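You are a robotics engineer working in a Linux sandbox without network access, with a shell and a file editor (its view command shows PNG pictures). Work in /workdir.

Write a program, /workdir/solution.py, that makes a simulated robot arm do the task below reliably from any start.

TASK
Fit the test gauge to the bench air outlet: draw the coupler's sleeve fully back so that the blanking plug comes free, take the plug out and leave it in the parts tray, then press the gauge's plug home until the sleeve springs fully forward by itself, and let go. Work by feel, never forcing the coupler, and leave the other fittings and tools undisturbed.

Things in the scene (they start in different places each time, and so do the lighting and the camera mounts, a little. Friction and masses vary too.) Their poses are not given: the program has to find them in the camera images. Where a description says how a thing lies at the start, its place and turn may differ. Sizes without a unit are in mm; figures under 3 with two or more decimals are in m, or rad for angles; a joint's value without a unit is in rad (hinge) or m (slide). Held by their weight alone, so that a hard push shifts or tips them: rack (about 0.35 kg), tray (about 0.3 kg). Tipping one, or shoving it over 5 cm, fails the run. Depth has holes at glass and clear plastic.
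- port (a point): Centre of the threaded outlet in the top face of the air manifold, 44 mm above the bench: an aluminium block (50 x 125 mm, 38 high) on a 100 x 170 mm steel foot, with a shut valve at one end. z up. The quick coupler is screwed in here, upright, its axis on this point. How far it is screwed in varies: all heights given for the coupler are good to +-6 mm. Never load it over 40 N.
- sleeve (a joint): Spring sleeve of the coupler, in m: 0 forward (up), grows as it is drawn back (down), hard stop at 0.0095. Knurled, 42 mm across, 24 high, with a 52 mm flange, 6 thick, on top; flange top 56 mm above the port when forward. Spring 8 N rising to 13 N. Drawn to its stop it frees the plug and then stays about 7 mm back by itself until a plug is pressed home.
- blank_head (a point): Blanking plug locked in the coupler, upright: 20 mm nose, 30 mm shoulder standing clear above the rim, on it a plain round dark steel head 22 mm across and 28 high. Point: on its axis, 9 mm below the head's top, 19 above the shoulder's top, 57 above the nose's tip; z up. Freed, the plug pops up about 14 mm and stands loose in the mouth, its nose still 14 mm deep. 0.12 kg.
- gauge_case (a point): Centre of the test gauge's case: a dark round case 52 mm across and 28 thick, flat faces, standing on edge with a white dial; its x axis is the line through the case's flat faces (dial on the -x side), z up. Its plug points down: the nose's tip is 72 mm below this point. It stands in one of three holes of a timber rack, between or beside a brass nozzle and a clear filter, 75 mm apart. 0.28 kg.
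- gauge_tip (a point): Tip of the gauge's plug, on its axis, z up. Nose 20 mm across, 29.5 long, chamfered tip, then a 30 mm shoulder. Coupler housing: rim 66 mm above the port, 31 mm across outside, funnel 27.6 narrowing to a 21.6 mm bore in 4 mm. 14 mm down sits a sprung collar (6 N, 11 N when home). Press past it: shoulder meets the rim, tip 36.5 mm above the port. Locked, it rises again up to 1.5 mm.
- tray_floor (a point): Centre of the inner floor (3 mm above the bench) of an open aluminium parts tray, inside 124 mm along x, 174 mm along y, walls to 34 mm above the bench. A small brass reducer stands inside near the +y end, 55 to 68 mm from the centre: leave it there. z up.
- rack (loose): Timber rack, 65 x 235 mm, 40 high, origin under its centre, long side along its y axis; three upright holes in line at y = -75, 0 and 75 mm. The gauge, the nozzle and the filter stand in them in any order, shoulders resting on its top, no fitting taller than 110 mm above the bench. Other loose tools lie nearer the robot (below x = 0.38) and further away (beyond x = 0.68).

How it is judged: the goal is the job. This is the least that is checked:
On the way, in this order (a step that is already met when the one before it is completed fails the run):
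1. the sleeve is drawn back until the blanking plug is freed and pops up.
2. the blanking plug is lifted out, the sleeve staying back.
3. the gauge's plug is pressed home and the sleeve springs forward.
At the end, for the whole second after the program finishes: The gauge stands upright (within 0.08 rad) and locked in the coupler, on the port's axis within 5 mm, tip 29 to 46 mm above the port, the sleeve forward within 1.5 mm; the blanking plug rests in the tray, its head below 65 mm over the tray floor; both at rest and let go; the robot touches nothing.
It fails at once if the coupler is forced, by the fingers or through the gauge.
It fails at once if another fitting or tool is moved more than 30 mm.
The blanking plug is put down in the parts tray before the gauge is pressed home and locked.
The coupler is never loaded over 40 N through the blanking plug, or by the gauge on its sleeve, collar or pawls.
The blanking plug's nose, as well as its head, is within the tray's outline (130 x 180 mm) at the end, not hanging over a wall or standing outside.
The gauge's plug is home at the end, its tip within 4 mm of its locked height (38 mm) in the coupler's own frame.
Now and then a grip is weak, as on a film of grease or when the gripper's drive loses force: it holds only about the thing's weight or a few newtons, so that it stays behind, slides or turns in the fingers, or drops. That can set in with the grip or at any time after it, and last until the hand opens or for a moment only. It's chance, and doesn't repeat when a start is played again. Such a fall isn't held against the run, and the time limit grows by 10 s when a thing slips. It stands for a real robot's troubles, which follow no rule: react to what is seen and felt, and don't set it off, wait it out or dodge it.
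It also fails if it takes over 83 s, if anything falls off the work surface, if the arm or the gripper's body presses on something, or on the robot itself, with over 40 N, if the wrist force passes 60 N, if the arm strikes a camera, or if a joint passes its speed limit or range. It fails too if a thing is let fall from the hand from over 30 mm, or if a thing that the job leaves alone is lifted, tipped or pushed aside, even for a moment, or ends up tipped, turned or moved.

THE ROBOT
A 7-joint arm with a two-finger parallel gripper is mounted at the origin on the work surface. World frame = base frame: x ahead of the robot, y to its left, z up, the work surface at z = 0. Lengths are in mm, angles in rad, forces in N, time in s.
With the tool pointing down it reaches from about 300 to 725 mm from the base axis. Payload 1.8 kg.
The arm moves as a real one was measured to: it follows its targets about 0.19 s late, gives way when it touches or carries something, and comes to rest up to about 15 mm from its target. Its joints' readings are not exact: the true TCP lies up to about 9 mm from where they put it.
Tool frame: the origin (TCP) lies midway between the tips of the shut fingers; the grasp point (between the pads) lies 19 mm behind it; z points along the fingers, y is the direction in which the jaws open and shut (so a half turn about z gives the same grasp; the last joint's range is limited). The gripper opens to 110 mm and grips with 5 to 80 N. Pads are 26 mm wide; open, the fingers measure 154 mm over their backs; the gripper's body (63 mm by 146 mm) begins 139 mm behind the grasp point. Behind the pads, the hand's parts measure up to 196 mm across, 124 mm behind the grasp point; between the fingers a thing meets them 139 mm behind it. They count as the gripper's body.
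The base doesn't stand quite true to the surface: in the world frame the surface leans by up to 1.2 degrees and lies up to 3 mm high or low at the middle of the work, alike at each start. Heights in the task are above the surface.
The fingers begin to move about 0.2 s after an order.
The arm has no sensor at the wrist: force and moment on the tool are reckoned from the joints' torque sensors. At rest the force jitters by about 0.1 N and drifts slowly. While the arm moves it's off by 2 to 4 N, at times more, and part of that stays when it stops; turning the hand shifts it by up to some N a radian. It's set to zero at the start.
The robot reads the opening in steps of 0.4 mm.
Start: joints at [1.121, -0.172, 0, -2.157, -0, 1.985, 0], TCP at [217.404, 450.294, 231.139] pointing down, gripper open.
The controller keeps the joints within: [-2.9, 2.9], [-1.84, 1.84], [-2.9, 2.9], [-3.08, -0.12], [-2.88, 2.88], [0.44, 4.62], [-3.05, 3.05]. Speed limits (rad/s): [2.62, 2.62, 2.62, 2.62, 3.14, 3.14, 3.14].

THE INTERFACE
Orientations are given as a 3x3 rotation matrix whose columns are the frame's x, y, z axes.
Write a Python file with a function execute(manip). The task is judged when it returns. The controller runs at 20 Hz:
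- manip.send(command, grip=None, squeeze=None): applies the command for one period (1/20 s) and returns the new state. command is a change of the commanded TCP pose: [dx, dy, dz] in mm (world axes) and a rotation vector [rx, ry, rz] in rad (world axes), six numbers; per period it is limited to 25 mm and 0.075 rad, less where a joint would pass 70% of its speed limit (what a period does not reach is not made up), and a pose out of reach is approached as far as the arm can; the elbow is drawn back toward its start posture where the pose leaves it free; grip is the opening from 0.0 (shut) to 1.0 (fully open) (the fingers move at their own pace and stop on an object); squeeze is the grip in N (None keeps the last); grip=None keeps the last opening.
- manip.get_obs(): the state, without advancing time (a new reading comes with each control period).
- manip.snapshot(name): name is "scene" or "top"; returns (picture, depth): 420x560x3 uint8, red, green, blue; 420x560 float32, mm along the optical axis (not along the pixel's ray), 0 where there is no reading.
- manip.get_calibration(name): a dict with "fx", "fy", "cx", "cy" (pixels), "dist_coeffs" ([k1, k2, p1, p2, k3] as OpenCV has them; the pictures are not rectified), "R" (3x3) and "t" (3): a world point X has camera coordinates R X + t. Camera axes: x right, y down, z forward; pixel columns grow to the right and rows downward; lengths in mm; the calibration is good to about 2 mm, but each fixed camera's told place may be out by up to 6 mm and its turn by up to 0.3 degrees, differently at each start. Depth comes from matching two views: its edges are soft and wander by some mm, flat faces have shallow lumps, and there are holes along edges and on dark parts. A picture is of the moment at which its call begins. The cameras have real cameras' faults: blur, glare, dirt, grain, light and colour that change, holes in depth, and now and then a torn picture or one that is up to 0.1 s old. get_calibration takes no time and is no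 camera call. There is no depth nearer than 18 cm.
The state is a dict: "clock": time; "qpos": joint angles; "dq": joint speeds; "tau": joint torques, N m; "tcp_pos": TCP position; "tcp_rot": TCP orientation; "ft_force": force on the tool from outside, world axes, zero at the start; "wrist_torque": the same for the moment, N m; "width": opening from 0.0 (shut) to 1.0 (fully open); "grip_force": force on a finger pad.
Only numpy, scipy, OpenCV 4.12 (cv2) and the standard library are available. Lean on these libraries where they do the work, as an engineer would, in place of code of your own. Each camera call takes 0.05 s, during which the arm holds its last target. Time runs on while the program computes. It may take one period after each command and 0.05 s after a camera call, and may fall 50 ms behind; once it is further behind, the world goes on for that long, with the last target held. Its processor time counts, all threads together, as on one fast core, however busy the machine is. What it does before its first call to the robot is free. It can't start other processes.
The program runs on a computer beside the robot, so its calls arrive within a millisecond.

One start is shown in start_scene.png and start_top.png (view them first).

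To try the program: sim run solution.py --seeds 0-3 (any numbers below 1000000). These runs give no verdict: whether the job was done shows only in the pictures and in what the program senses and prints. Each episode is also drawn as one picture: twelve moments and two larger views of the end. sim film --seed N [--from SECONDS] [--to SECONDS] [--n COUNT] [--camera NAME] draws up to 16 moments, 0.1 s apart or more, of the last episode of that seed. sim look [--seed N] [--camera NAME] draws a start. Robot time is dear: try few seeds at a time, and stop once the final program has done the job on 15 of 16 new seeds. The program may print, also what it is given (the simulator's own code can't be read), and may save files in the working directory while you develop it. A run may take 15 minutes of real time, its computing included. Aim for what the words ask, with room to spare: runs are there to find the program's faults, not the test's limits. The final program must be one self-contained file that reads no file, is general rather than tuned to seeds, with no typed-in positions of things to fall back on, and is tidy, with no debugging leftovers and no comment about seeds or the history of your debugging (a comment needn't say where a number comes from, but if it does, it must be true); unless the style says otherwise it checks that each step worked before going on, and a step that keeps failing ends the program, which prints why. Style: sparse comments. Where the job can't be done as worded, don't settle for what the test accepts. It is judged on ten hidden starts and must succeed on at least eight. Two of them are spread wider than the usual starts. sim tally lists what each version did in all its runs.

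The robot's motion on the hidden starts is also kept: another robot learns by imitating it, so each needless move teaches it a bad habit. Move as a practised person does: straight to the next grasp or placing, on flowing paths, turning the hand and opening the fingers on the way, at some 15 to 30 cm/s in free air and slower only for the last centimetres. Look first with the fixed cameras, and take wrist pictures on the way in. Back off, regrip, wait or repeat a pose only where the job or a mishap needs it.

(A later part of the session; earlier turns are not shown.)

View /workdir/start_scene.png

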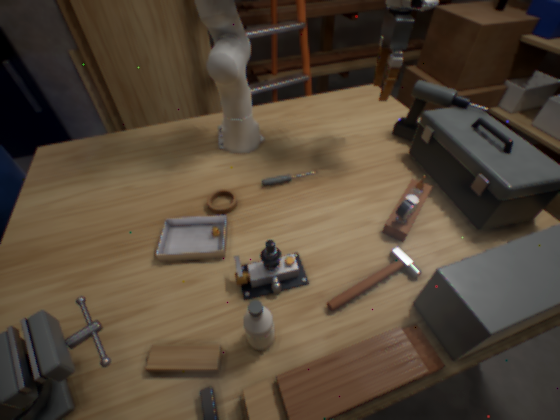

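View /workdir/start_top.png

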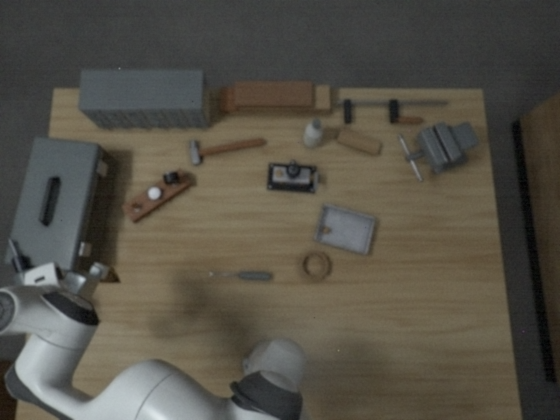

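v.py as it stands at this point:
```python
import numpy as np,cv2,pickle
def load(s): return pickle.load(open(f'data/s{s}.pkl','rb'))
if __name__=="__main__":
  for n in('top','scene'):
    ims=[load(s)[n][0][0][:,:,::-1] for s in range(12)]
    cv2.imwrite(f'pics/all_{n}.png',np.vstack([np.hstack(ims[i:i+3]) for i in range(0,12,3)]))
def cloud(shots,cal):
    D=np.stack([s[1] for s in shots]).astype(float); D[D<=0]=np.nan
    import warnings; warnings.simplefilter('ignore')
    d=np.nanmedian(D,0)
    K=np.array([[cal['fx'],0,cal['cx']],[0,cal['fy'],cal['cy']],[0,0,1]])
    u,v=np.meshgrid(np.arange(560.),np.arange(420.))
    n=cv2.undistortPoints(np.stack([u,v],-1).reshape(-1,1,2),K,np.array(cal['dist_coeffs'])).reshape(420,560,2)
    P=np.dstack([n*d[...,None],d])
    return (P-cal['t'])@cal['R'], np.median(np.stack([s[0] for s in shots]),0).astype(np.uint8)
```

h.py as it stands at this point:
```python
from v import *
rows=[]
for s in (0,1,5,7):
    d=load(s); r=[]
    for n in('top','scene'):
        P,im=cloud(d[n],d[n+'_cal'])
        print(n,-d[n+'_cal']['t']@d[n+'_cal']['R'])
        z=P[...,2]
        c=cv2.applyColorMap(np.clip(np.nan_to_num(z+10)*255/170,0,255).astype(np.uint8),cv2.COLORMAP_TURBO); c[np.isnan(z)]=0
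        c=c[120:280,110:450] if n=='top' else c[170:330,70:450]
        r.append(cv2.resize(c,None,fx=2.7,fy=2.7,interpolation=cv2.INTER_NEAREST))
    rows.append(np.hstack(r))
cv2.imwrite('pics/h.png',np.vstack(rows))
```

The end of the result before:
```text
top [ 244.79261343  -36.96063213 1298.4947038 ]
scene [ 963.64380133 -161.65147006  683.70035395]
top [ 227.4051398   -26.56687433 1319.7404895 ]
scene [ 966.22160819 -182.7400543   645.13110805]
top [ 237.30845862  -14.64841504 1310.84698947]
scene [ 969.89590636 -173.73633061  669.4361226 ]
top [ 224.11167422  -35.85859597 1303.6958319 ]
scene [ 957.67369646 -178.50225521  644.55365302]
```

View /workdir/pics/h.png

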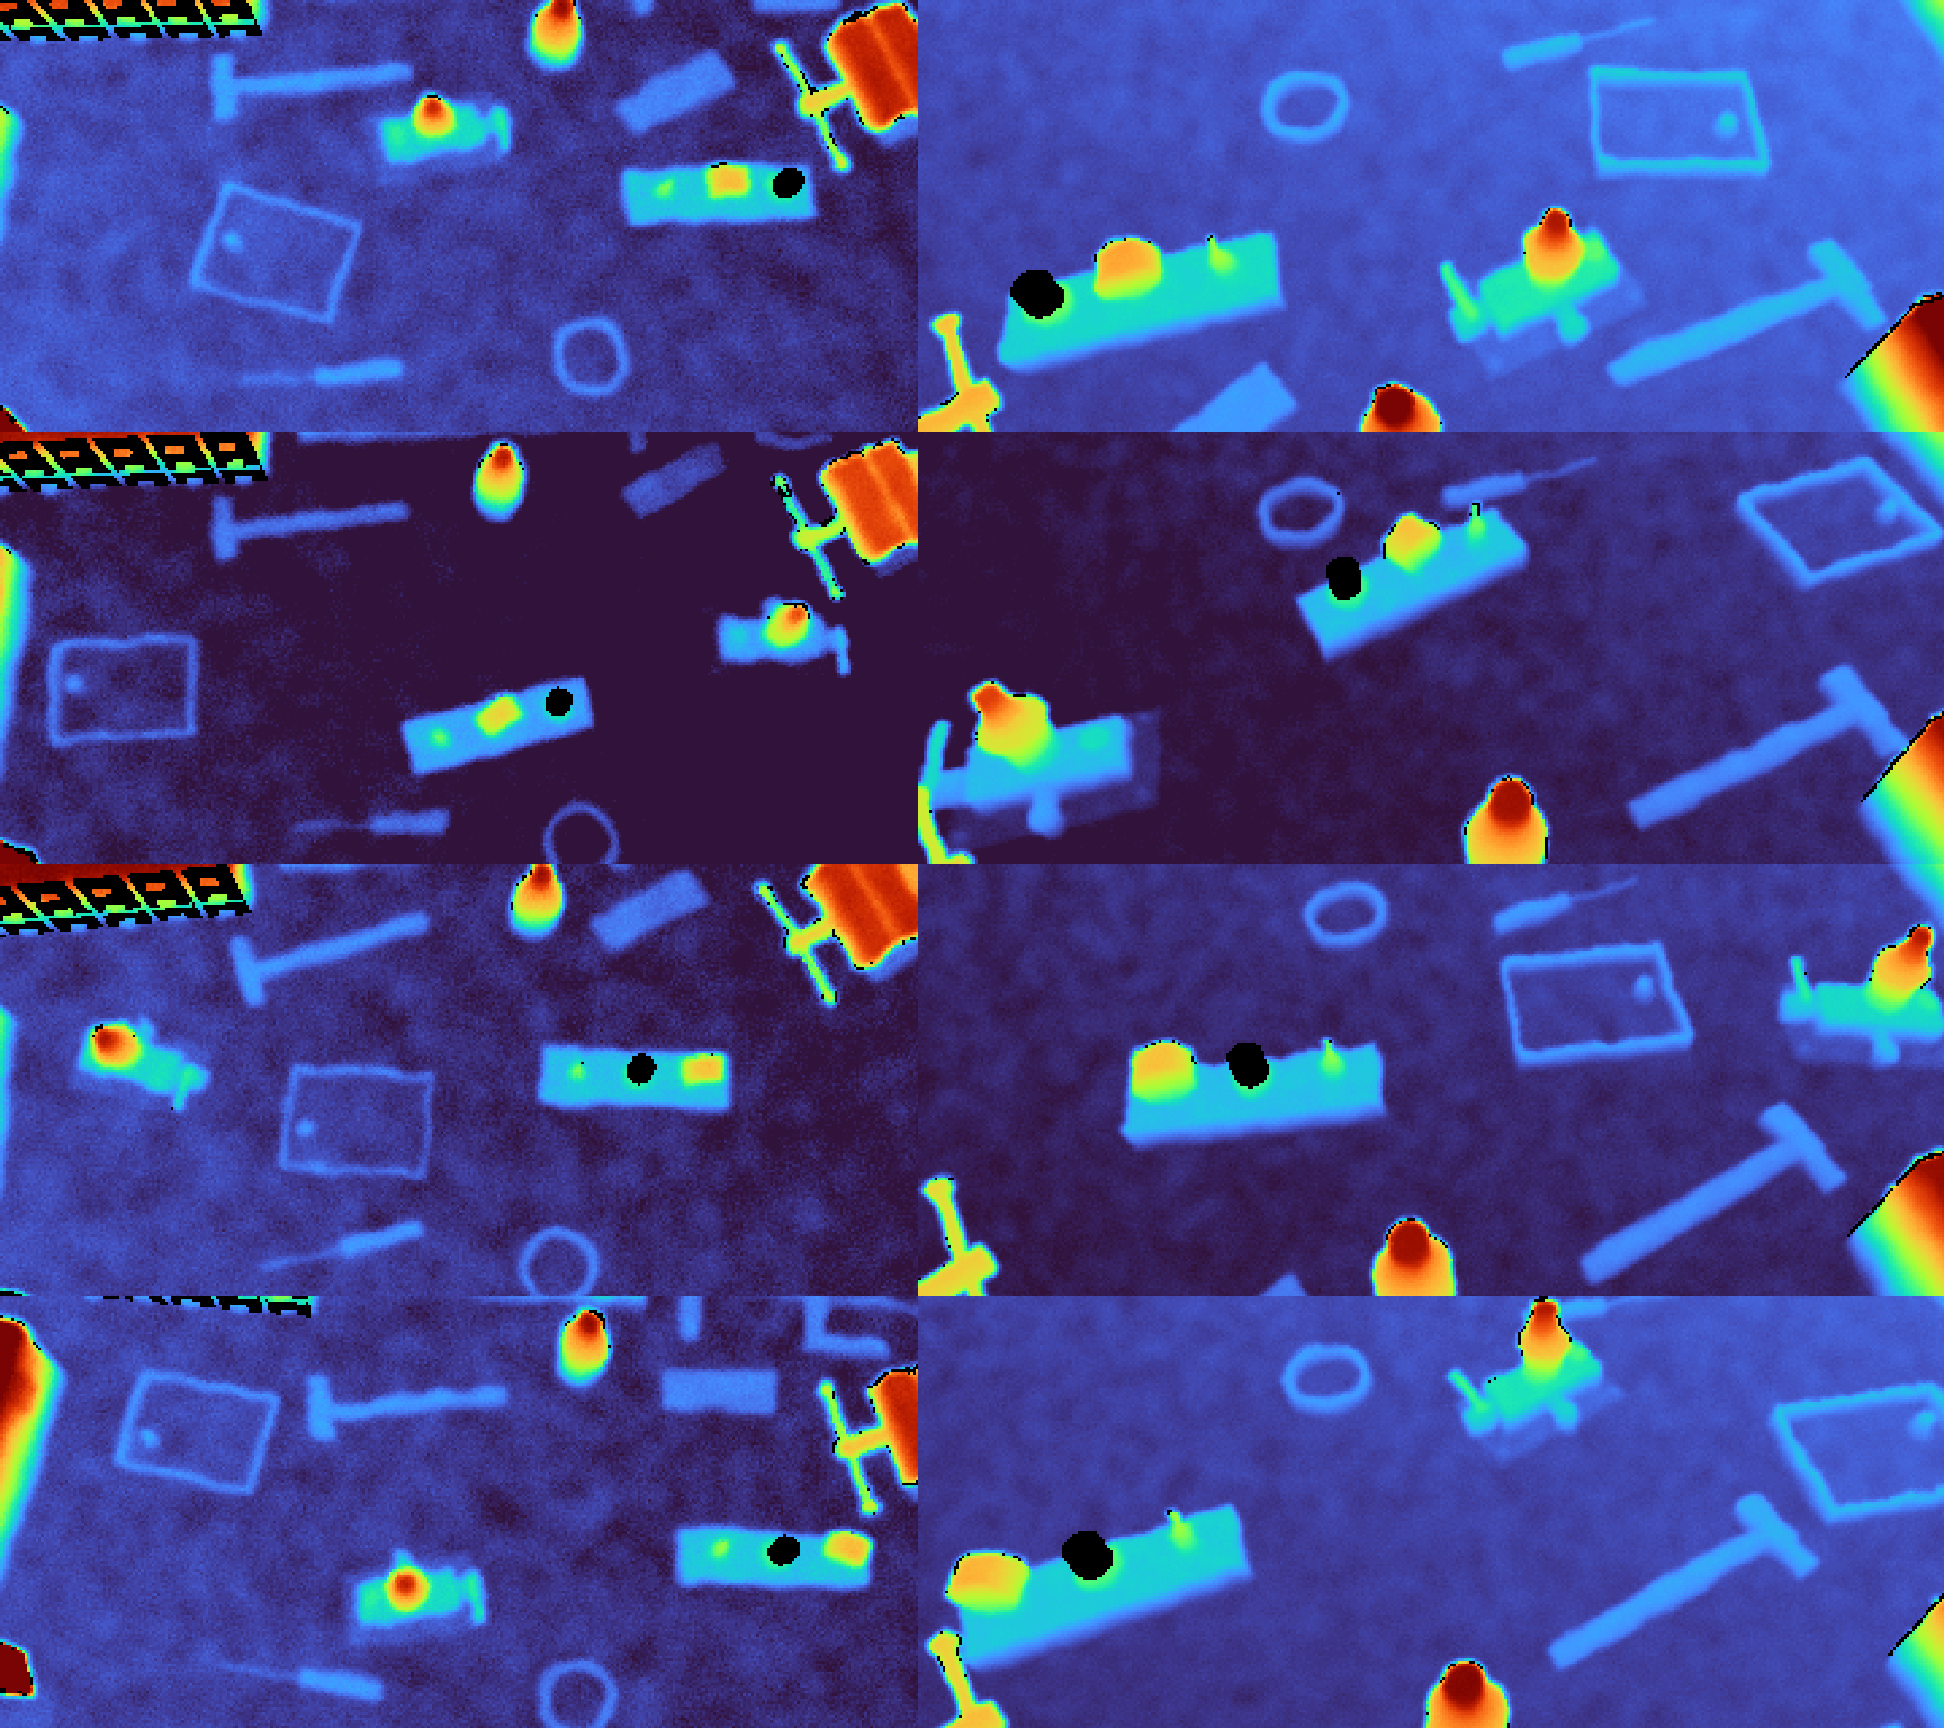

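```bash
cd /workdir; cat > h.py <<'E'
from v import *
np.set_printoptions(precision=2,suppress=True,linewidth=150)
A={'top':[],'scene':[]}
for s in range(12):
    d=load(s); r=[]
    for n in('top','scene'):
        P,im=cloud(d[n],d[n+'_cal'])
        p=P.reshape(-1,3); p=p[(p[:,0]>150)&(p[:,0]<750)&(abs(p[:,1])<450)&(abs(p[:,2])<40)]
        x=(p[:,0]-520)/300;y=p[:,1]/300
        X=np.c_[np.ones(len(p)),x,y,x*x,x*y,y*y]; m=np.ones(len(p),bool)
        for t in(15,8,5,4,4):
            c=np.linalg.lstsq(X[m],p[m,2],rcond=None)[0]; e=p[:,2]-X@c; m=abs(e)<t
        r+=[c,round(e[m].std(),2)]; A[n].append(c)
        D=np.stack([q[1] for q in d[n]])[:,200:260,250:330]; r.append(round(float(np.median(D.std(0))),2))
    print(s,*r)
for n in A: print(np.mean(A[n],0),np.std(A[n],0))
d=load(4);im=np.mean([q[0] for q in d['scene']],0).astype(np.uint8)[170:320,210:420,::-1]
d=load(6);im2=np.mean([q[0] for q in d['scene']],0).astype(np.uint8)[200:350,50:260,::-1]
d=load(1);im3=np.mean([q[0] for q in d['top']],0).astype(np.uint8)[130:280,240:450,::-1]
im4=np.mean([q[0] for q in d['scene']],0).astype(np.uint8)[0:150,300:510,::-1]
cv2.imwrite('pics/h.png',cv2.resize(np.vstack([np.hstack([im,im2]),np.hstack([im3,im4])]),None,fx=4.5,fy=4.5,interpolation=cv2.INTER_CUBIC))
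E
python3 h.py
```

View /workdir/pics/h.png

```text
0 [ 0.44 -1.52  2.96 -0.06  0.08  0.04] 1.83 2.41 [ 7.47 -2.81  3.77 -0.06  0.09 -0.13] 1.3 1.46
1 [-12.5   -1.81   4.41  -0.18  -0.2    0.31] 1.89 2.71 [-6.08 -1.36  3.52  0.26  0.09  0.12] 1.2 1.45
2 [ 2.87 -0.95  2.61 -1.21 -0.13 -0.3 ] 1.9 2.57 [-3.95 -1.6   3.98 -0.49  0.32 -0.24] 1.32 1.53
3 [ 1.7  -1.74  1.19 -0.33 -0.16  0.17] 1.88 2.52 [-4.57 -1.49  2.13 -0.32 -0.33  0.12] 1.27 1.41
4 [-8.03 -1.67  1.79  0.75 -0.78 -0.03] 1.9 2.52 [ 4.92 -2.35  2.64 -0.26 -0.05  0.13] 1.29 1.45
5 [-3.   -1.57  3.07  0.05  0.33 -0.05] 1.87 2.52 [-3.73 -2.5   2.   -0.24  0.08 -0.05] 1.29 1.44
6 [-5.88 -1.56  1.49 -0.24  0.25 -0.47] 1.87 2.51 [-3.16 -1.2   2.64 -0.49  0.03 -0.2 ] 1.3 1.53
7 [-1.65 -0.29  2.4   0.09  0.34  0.13] 1.85 2.57 [ 2.3  -2.47  3.12 -0.16  0.32  0.19] 1.24 1.41
8 [ 2.99 -1.51  2.57 -0.52  0.03  0.04] 1.85 2.48 [-4.02 -0.91  1.42 -0.41 -0.01 -0.14] 1.3 1.55
9 [-5.59 -1.2   2.56  0.2   0.14  0.29] 1.87 2.67 [-4.59 -1.14  3.99 -0.32  0.19  0.18] 1.27 1.42
10 [ 0.63 -1.79  3.58 -0.28 -0.03 -0.15] 1.91 2.5 [-3.12 -0.7   3.12 -0.2  -0.03  0.02] 1.25 1.41
11 [ 1.17 -2.72  2.4  -0.17 -0.02 -0.35] 1.9 2.59 [-5.94 -2.6   2.3  -0.56 -0.03 -0.04] 1.33 1.53
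[-2.24 -1.53  2.59 -0.16 -0.01 -0.03] [4.66 0.55 0.84 0.44 0.29 0.24]
[-2.04 -1.76  2.89 -0.27  0.06 -0.  ] [4.23 0.71 0.8  0.21 0.17 0.15]
```

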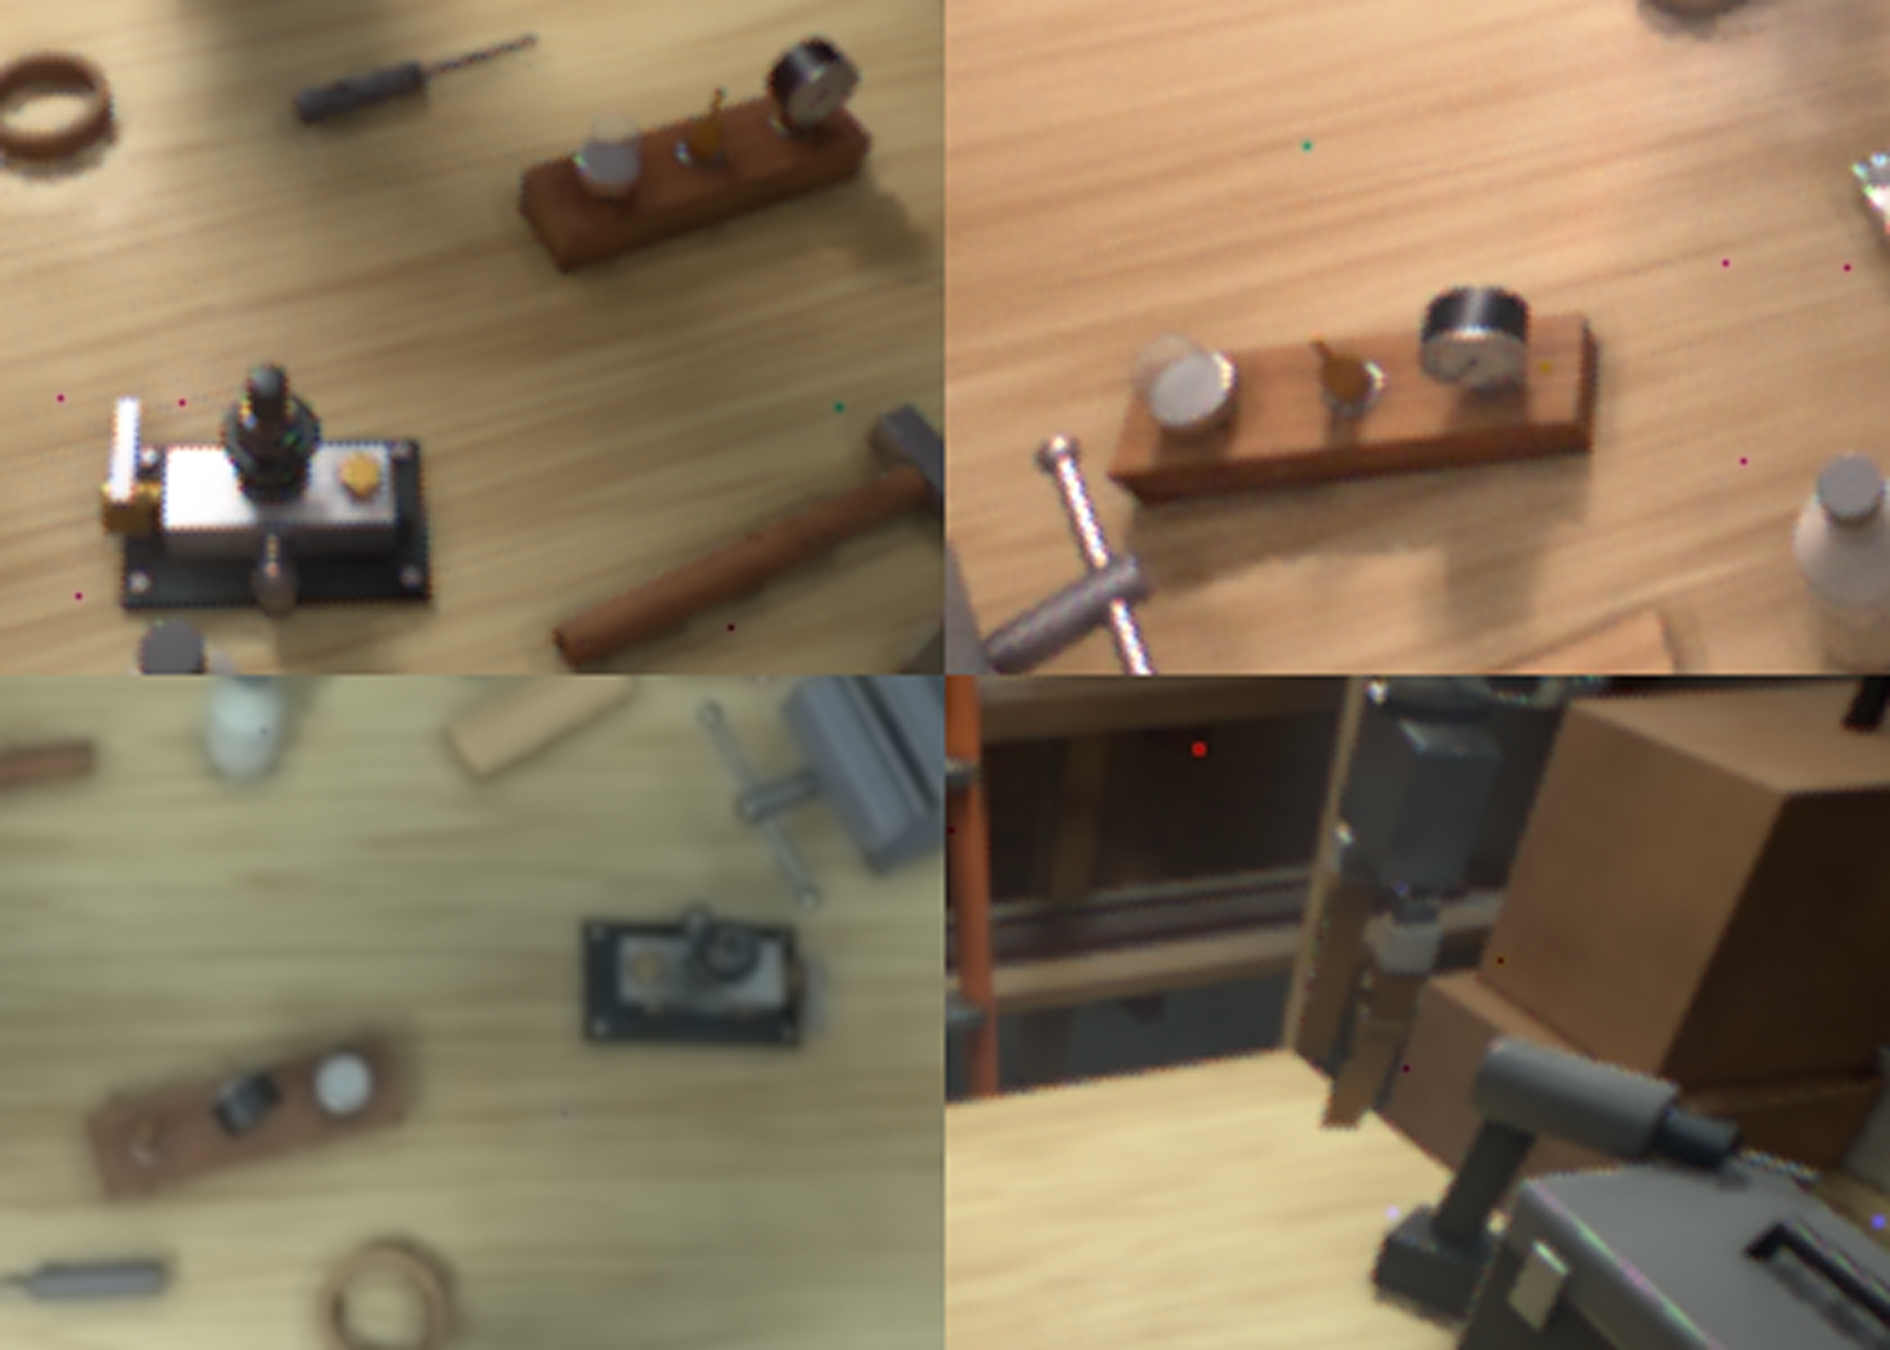

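```bash
cd /workdir; cat > p_see.py <<'E'
import cv2
import numpy as np
from scipy import ndimage
from scipy.optimize import least_squares
from scipy.spatial.transform import Rotation

cv2.setNumThreads(1)

CELL = 3.0
MAP_X, MAP_Y = (200.0, 860.0), (-640.0, 640.0)


class Failure(Exception):
    pass


def turn(a):
    c, s = np.cos(a), np.sin(a)
    return np.array([[c, -s, 0], [s, c, 0], [0, 0, 1.0]])


class Camera:
    """A fixed camera. Its points have z measured from the bench."""

    def __init__(self, manip, name):
        self.manip, self.name = manip, name
        c = manip.get_calibration(name)
        self.K = np.array([[c["fx"], 0, c["cx"]], [0, c["fy"], c["cy"]], [0, 0, 1]])
        self.dist, self.R = np.array(c["dist_coeffs"], float), np.array(c["R"])
        self.eye = -np.array(c["t"]) @ self.R
        uv = np.dstack(np.meshgrid(np.arange(560.0), np.arange(420.0))).reshape(-1, 1, 2)
        n = cv2.undistortPoints(uv, self.K, self.dist).reshape(420, 560, 2)
        self.rays = (np.dstack([n, np.ones((420, 560))]) @ self.R).astype(np.float32)
        self.plane = None

    def depth(self, count):
        d = np.sort([self.manip.snapshot(self.name)[1] for _ in range(count)], axis=0)
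        holes = (d <= 0).sum(0)
        mid = np.minimum((holes + count) // 2, count - 1)
        d = np.take_along_axis(d, mid[None], 0)[0]
        return np.where(holes <= count // 2, d, np.nan)

    def level(self, depth):
        p = (self.eye + self.rays[::3, ::3] * depth[::3, ::3, None]).reshape(-1, 3)
        p = p[(abs(p[:, 0] - 450) < 300) & (abs(p[:, 1]) < 450) & (abs(p[:, 2]) < 40)]
        A = np.c_[p[:, :2], np.ones(len(p))]
        keep = np.ones(len(p), bool)
        for tol in (15, 8, 5, 4, 4):
            self.plane = np.linalg.lstsq(A[keep], p[keep, 2], rcond=None)[0]
            keep = abs(p[:, 2] - A @ self.plane) < tol
        # The bench's height error is shared between the depth's scale and the camera's place.
        error = self.plane @ [520, 0, 1]
        scale = self.eye[2] / (self.eye[2] - 0.6 * error)
        self.plane[2] -= 0.6 * error
        shear = np.array([[1, 0, -self.plane[0]], [0, 1, -self.plane[1]], [0, 0, 1]])
        self.rays = (scale * self.rays @ shear).astype(np.float32)
        self.eye = self.eye @ shear - [0, 0, self.plane[2]]

    def points(self, depth):
        return self.eye.astype(np.float32) + self.rays * depth[..., None]


def height_map(points):
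    p = points.reshape(-1, 3)
    p = p[(p[:, 0] > MAP_X[0]) & (p[:, 0] < MAP_X[1]) & (p[:, 1] > MAP_Y[0]) & (p[:, 1] < MAP_Y[1])]
    shape = int((MAP_X[1] - MAP_X[0]) / CELL) + 1, int((MAP_Y[1] - MAP_Y[0]) / CELL) + 1
    i, j = np.rint((p[:, :2] - [MAP_X[0], MAP_Y[0]]).T / CELL).astype(int).clip(0, np.array(shape)[:, None] - 1)
    h = np.full(shape, -99, np.float32)
    np.maximum.at(h, (i, j), p[:, 2])
    nearest = ndimage.distance_transform_edt(h < -90, return_distances=False, return_indices=True)
    return h[tuple(nearest)]


def match(image, pattern, yaws):
    """Best (x, y, yaw, score) of pattern(x, y) -> (value, weight) in a map."""
    n = 46
    g = np.dstack(np.meshgrid(*[np.arange(-n, n + 1) * CELL] * 2, indexing="ij"))
    x0, x1, y0, y1 = [int(v / CELL) for v in (340 - MAP_X[0], 720 - MAP_X[0], -500 - MAP_Y[0], 500 - MAP_Y[0])]
    part = np.ascontiguousarray(image[x0 - n:x1 + n, y0 - n:y1 + n], np.float32)
    best = (0, 0, 0, -np.inf)
    for yaw in yaws:
        q = g @ turn(yaw)[:2, :2]
        kernel = sum(m * (w / m.sum()) for m, w in pattern(abs(q[..., 0]), abs(q[..., 1])))
        _, score, _, (j, i) = cv2.minMaxLoc(cv2.matchTemplate(part, kernel.astype(np.float32), cv2.TM_CCORR))
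        if score > best[3]:
            best = (MAP_X[0] + (x0 + i) * CELL, MAP_Y[0] + (y0 + j) * CELL, yaw, score)
    return np.array(best)


def tray_pattern(x, y):
    d = np.maximum(x - 63.5, y - 88.5)
    return [(abs(d) < 4, 1), (d < -12, -0.6), ((d > 10) & (d < 20), -0.6)]


def rack_pattern(x, y):
    d = np.maximum(x - 32.5, y - 117.5)
    return [((d < 0) & (y < 70), 0.5), ((d < 0) & (y >= 70), 0.5), ((d > 4) & (d < 16), -1)]


def coupler_pattern(x, y):
    r = np.hypot(x, y)
    return [(r < 9, 0.5), ((r > 14) & (r < 23), 0.5), ((r > 33) & (r < 45), -1)]


def cylinder(radial, axial, radius, lo, hi):
    a, b = radial - radius, abs(axial - (lo + hi) / 2) - (hi - lo) / 2
    return np.hypot(np.maximum(a, 0), np.maximum(b, 0)) + np.minimum(np.maximum(a, b), 0)
E
cat > t.py <<'E'
from p_see import *
import pickle,time
np.set_printoptions(precision=2,suppress=True,linewidth=150)
class Fake:
    def __init__(s,d): s.d=d; s.i=0
    def get_calibration(s,n): return s.d[n+'_cal']
    def snapshot(s,n): s.i+=1; return s.d[n][s.i%len(s.d[n])]
def fake(s): return Fake(pickle.load(open(f'data/s{s}.pkl','rb')))
if __name__=="__main__":
  ims=[];prof=[]
  for s in range(12):
    m=fake(s); t=time.time()
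    top=Camera(m,'top'); d=top.depth(5); top.level(d); P=top.points(d); h=height_map(P)
    sc=Camera(m,'scene'); d=sc.depth(5); sc.level(d); Q=sc.points(d)
    yaws=np.radians(np.arange(-90,90,6))
    a=match(np.clip(h,0,20),tray_pattern,yaws); b=match((h>25)&(h<125),rack_pattern,yaws); c=match(np.minimum(h,150)*(h<175),coupler_pattern,[0])
    print(s,a,b,c,time.time()-t)
    im=cv2.applyColorMap(np.clip((h+10)*1.5,0,255).astype(np.uint8),cv2.COLORMAP_TURBO)
    for o in(a,b,c): cv2.circle(im,(int((o[1]-MAP_Y[0])/CELL),int((o[0]-MAP_X[0])/CELL)),2,(255,255,255),-1)
    ims.append(im)
    if s<4:
      for X in(P,Q):
        p=X.reshape(-1,3)-[c[0],c[1],0]; p=p[(np.hypot(p[:,0],p[:,1])<50)]
        im=np.zeros((500,450,3),np.uint8)
        for q in p: cv2.circle(im,(int(225+q[0]*3),int(490-q[2]*3)),1,(0,255,0) if abs(q[1])<6 else (100,100,100),-1)
        prof.append(im)
  cv2.imwrite('pics/h.png',cv2.resize(np.vstack([np.hstack(ims[i:i+3]) for i in range(0,12,3)]),None,fx=1.4,fy=1.4))
  cv2.imwrite('pics/h2.png',np.vstack([np.hstack(prof[0::2]),np.hstack(prof[1::2])]))
E
python3 t.py
```

View /workdir/pics/h.png

View /workdir/pics/h2.png

```text
0 [509.   203.    -0.31  10.92] [ 572.   -358.      0.      0.94] [662.    -4.     0.    82.59] 0.20032978057861328
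1 [515.  422.    0.   12.2] [446.   -61.     0.21   0.97] [ 548.   -424.      0.     85.75] 0.18604302406311035
2 [ 506.   -268.     -0.21   10.94] [587.   203.    -0.52   0.94] [608.   -16.     0.    84.97] 0.22048020362854004
3 [413.   377.     0.    11.35] [566.   -85.     0.31   0.9 ] [ 518.   -421.      0.     84.23] 0.2672603130340576
4 [ 557.   -406.      0.     11.71] [470.   275.     0.1    0.91] [629.   -70.     0.    80.95] 0.264146089553833
5 [503.   104.    -0.21   8.97] [ 521.   -256.     -0.1     0.93] [611.  386.    0.   89.4] 0.2576260566711426
6 [545.    11.     0.21   9.89] [ 560.   -388.     -0.21    0.89] [530.   383.     0.    81.49] 0.23394489288330078
7 [623.   353.    -0.1   12.96] [ 530.   -403.      0.1     0.91] [431.   50.    0.   87.1] 0.2380068302154541
8 [509.    89.    -0.1    8.92] [401.   365.     0.21   0.96] [ 521.   -301.      0.     83.98] 0.23699569702148438
9 [596.   371.    -0.31  11.79] [ 533.   -421.      0.      0.93] [446.   -76.     0.    85.83] 0.26827430725097656
10 [515.   284.    -0.1   10.49] [ 593.   -325.     -0.21    0.93] [536.  -85.    0.   90.9] 0.258164644241333
11 [536.    11.     0.     9.79] [374.   323.     0.21   0.92] [ 494.   -346.      0.     86.19] 0.2627701759338379
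```

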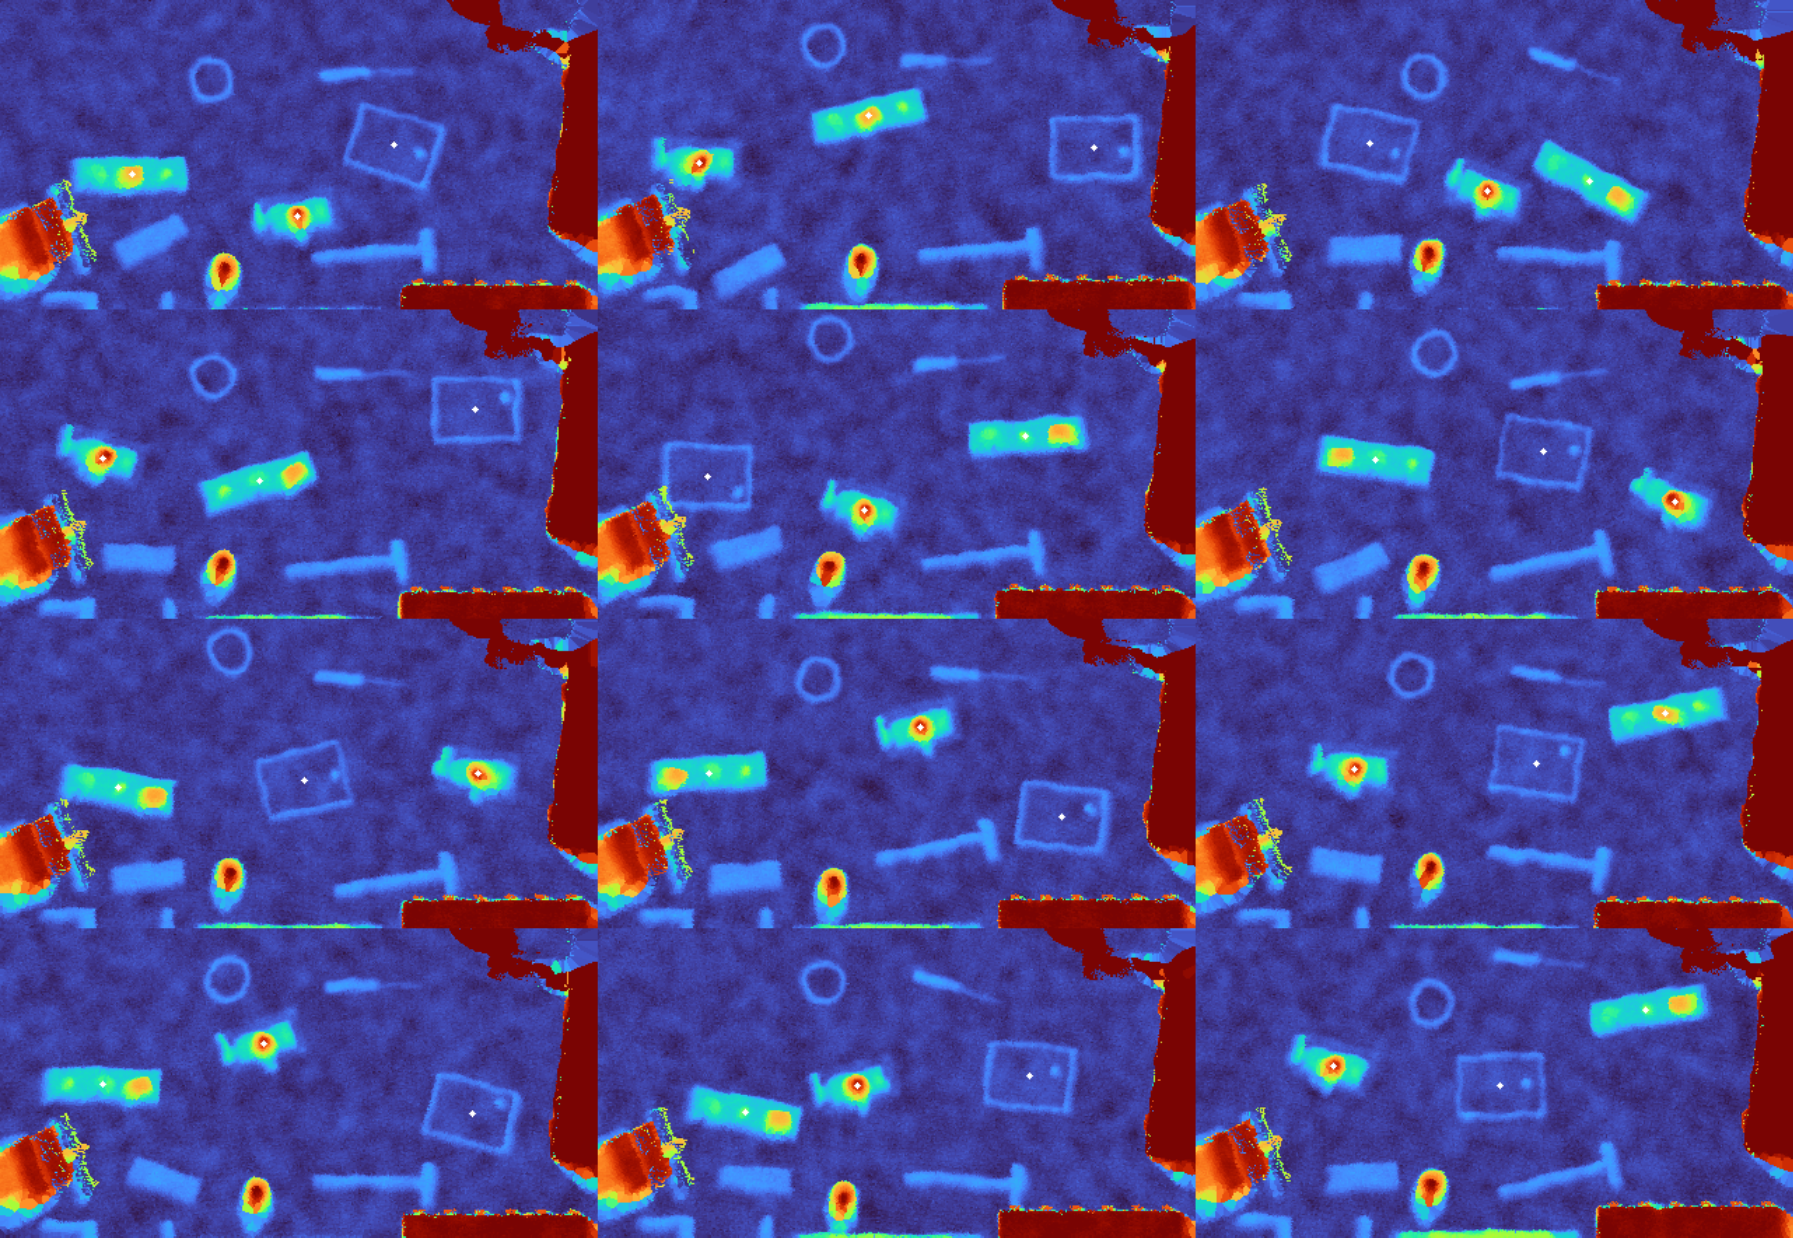

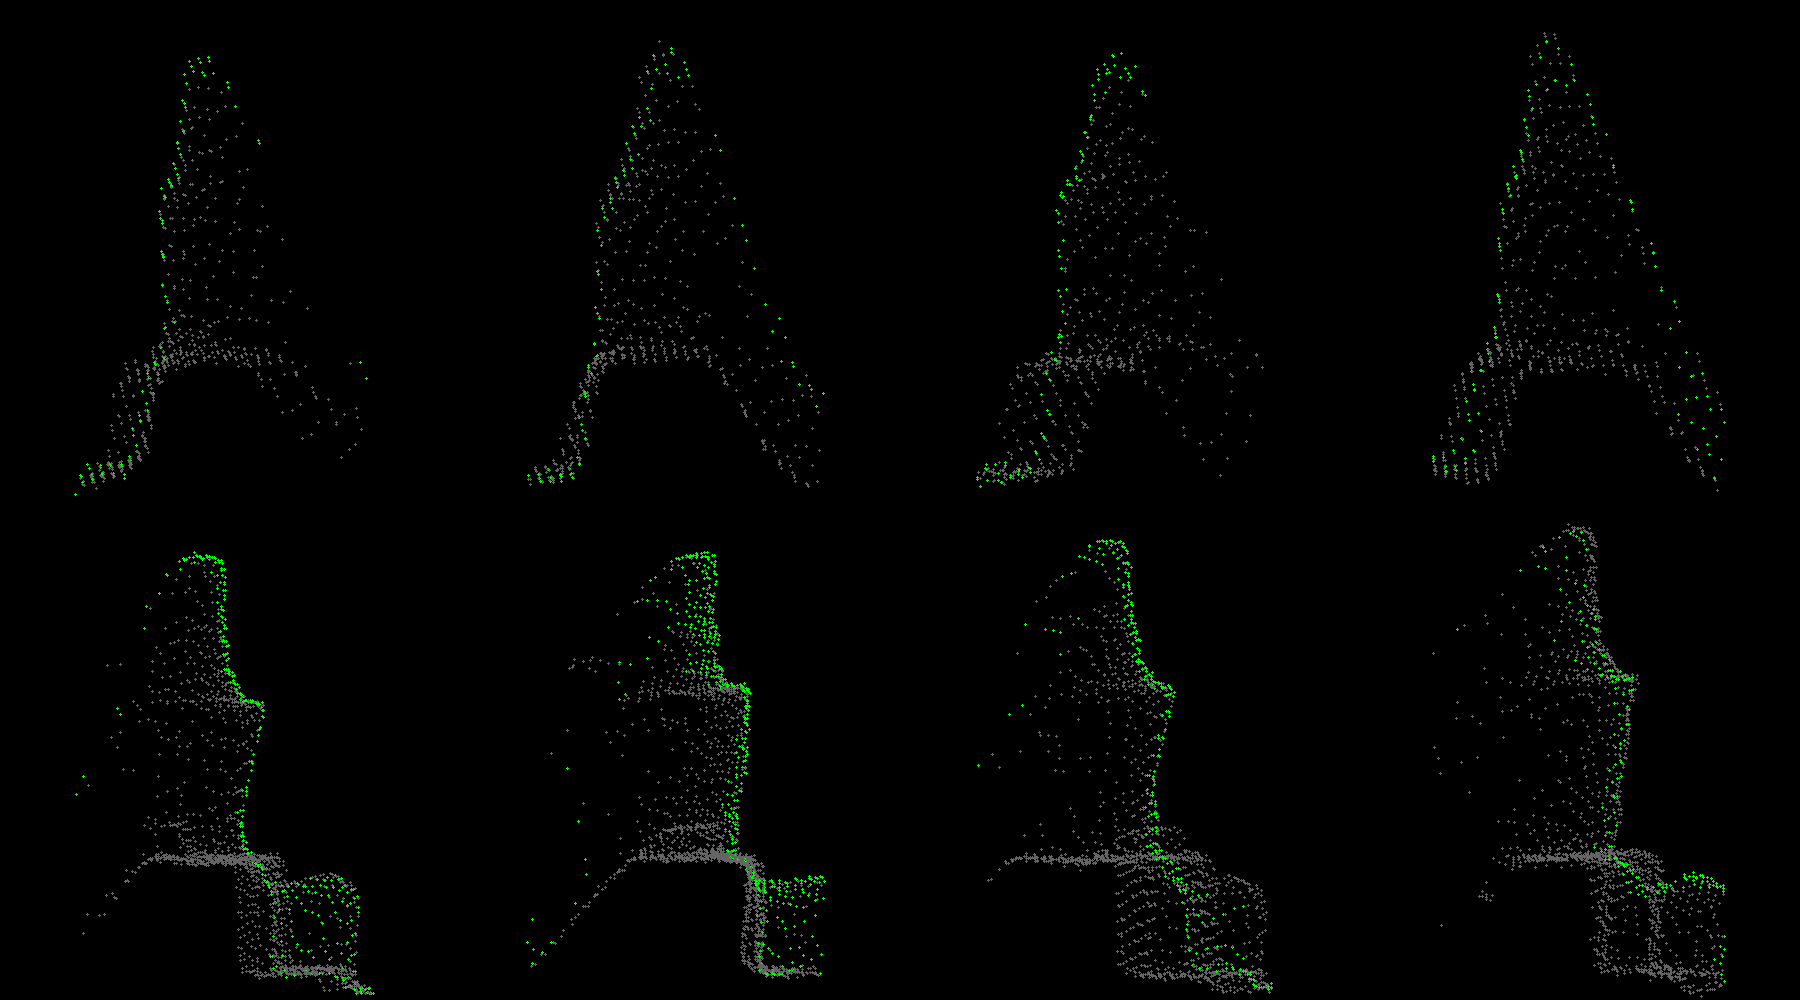

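```bash
cd /workdir; cat > e1_body.py <<'E'
import pickle
def down(j):
    c,s=np.cos(j),np.sin(j)
    return np.array([[-s,c,0],[c,s,0],[0,0,-1.]])
def execute(m):
    o=m.get_obs(); L=[]; S={}
    top=Camera(m,'top'); d=top.depth(5); top.level(d); P=top.points(d); h=height_map(P)
    c=match(np.minimum(h,150)*(h<175),coupler_pattern,[0])
    for n in('top','scene'): S[n]=[m.snapshot(n) for _ in range(5)]; S[n+'_cal']=m.get_calibration(n)
    st=dict(p=o['tcp_pos'].copy(),R=o['tcp_rot'].copy(),tag='')
    def go(p,R,g=None,sq=None):
        r=Rotation.from_matrix(R@st['R'].T).as_rotvec()
        o=m.send(np.r_[p-st['p'],r],grip=g,squeeze=sq); st['p']=np.array(p,float); st['R']=R
        L.append(dict(o,cp=st['p'],cR=R,tag=st['tag'])); return o
    def move(p,R,T,g=None):
        p0,R0=st['p'],st['R']; r=Rotation.from_matrix(R@R0.T).as_rotvec(); n=int(T*20)
        for i in range(1,n+1):
            u=i/n; u=u**3*(10-15*u+6*u*u)
            go(p0+(p-p0)*u,Rotation.from_rotvec(r*u).as_matrix()@R0,g)
    def hold(n,g=None,sq=None):
        for i in range(n): o=go(st['p'],st['R'],g,sq)
        return o
    j=np.arctan2(-170-c[1],965-c[0]); H=np.array([c[0],c[1],200.])
    st['tag']='travel'; move(H,down(j),3,0.7); hold(20)
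    S['a']=([m.snapshot('scene') for _ in range(3)],m.get_obs(),[m.snapshot('top') for _ in range(3)])
    for ax in range(3):
        st['tag']=f'ramp{ax}'
        for sg in(1,-1,-1,1):
            for i in range(12): go(st['p']+np.eye(3)[ax]*sg*0.8,st['R'])
            hold(6)
    st['tag']='turn'; move(H,down(j-np.pi/2),2); hold(15)
    S['b']=([m.snapshot('scene') for _ in range(3)],m.get_obs())
    st['tag']='shut'; hold(25,0.0)
    S['c']=([m.snapshot('scene') for _ in range(3)],m.get_obs())
    st['tag']='turn2'; move(H,down(j),2); hold(10)
    S['d']=([m.snapshot('scene') for _ in range(3)],m.get_obs())
    st['tag']='open'; hold(20,0.7)
    st['tag']='desc'
    e=m.get_obs()['tcp_pos']-st['p']
    move(np.r_[H[:2],125]-e,down(j),1); hold(10)
    st['tag']='close'; hold(30,0.0,10)
    st['tag']='side'
    for sg in(1,-1,-1,1):
        for i in range(10): go(st['p']+st['R'][:,1]*sg*0.6,st['R'])
        hold(6)
    st['tag']='o44'; hold(15,0.4)
    st['tag']='press'; f0=m.get_obs()['ft_force']
    for i in range(120):
        o=go(st['p']-[0,0,0.7],st['R'])
        if o['ft_force'][2]-f0[2]>22: break
    hold(10)
    st['tag']='up'; move(st['p']+[0,0,90],st['R'],1.5); hold(5)
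    S['L']=L; S['c0']=c
    pickle.dump(S,open('/workdir/data/e1_%d.pkl'%c[0],'wb'))
E
cat p_see.py e1_body.py > e1.py; sim run e1.py --seeds 1-2; ls data
```

```text
seed 1: ran (40.15 s)
  peaks (forces smoothed over 0.04 s; joint_speed as a share of its limit): {'wrist_N': 20.6, 'joint_speed': 0.65}
seed 2: ran (40.15 s)
  peaks (forces smoothed over 0.04 s; joint_speed as a share of its limit): {'wrist_N': 24.43, 'joint_speed': 0.46}
seed 1 drawn, picture: /workdir/pics/film_16_1.png
seed 2 drawn, picture: /workdir/pics/film_16_2.png
2 run
e1_548.pkl
e1_611.pkl
s0.pkl
s1.pkl
s10.pkl
s11.pkl
s2.pkl
s3.pkl
s4.pkl
s5.pkl
s6.pkl
s7.pkl
s8.pkl
s9.pkl
```

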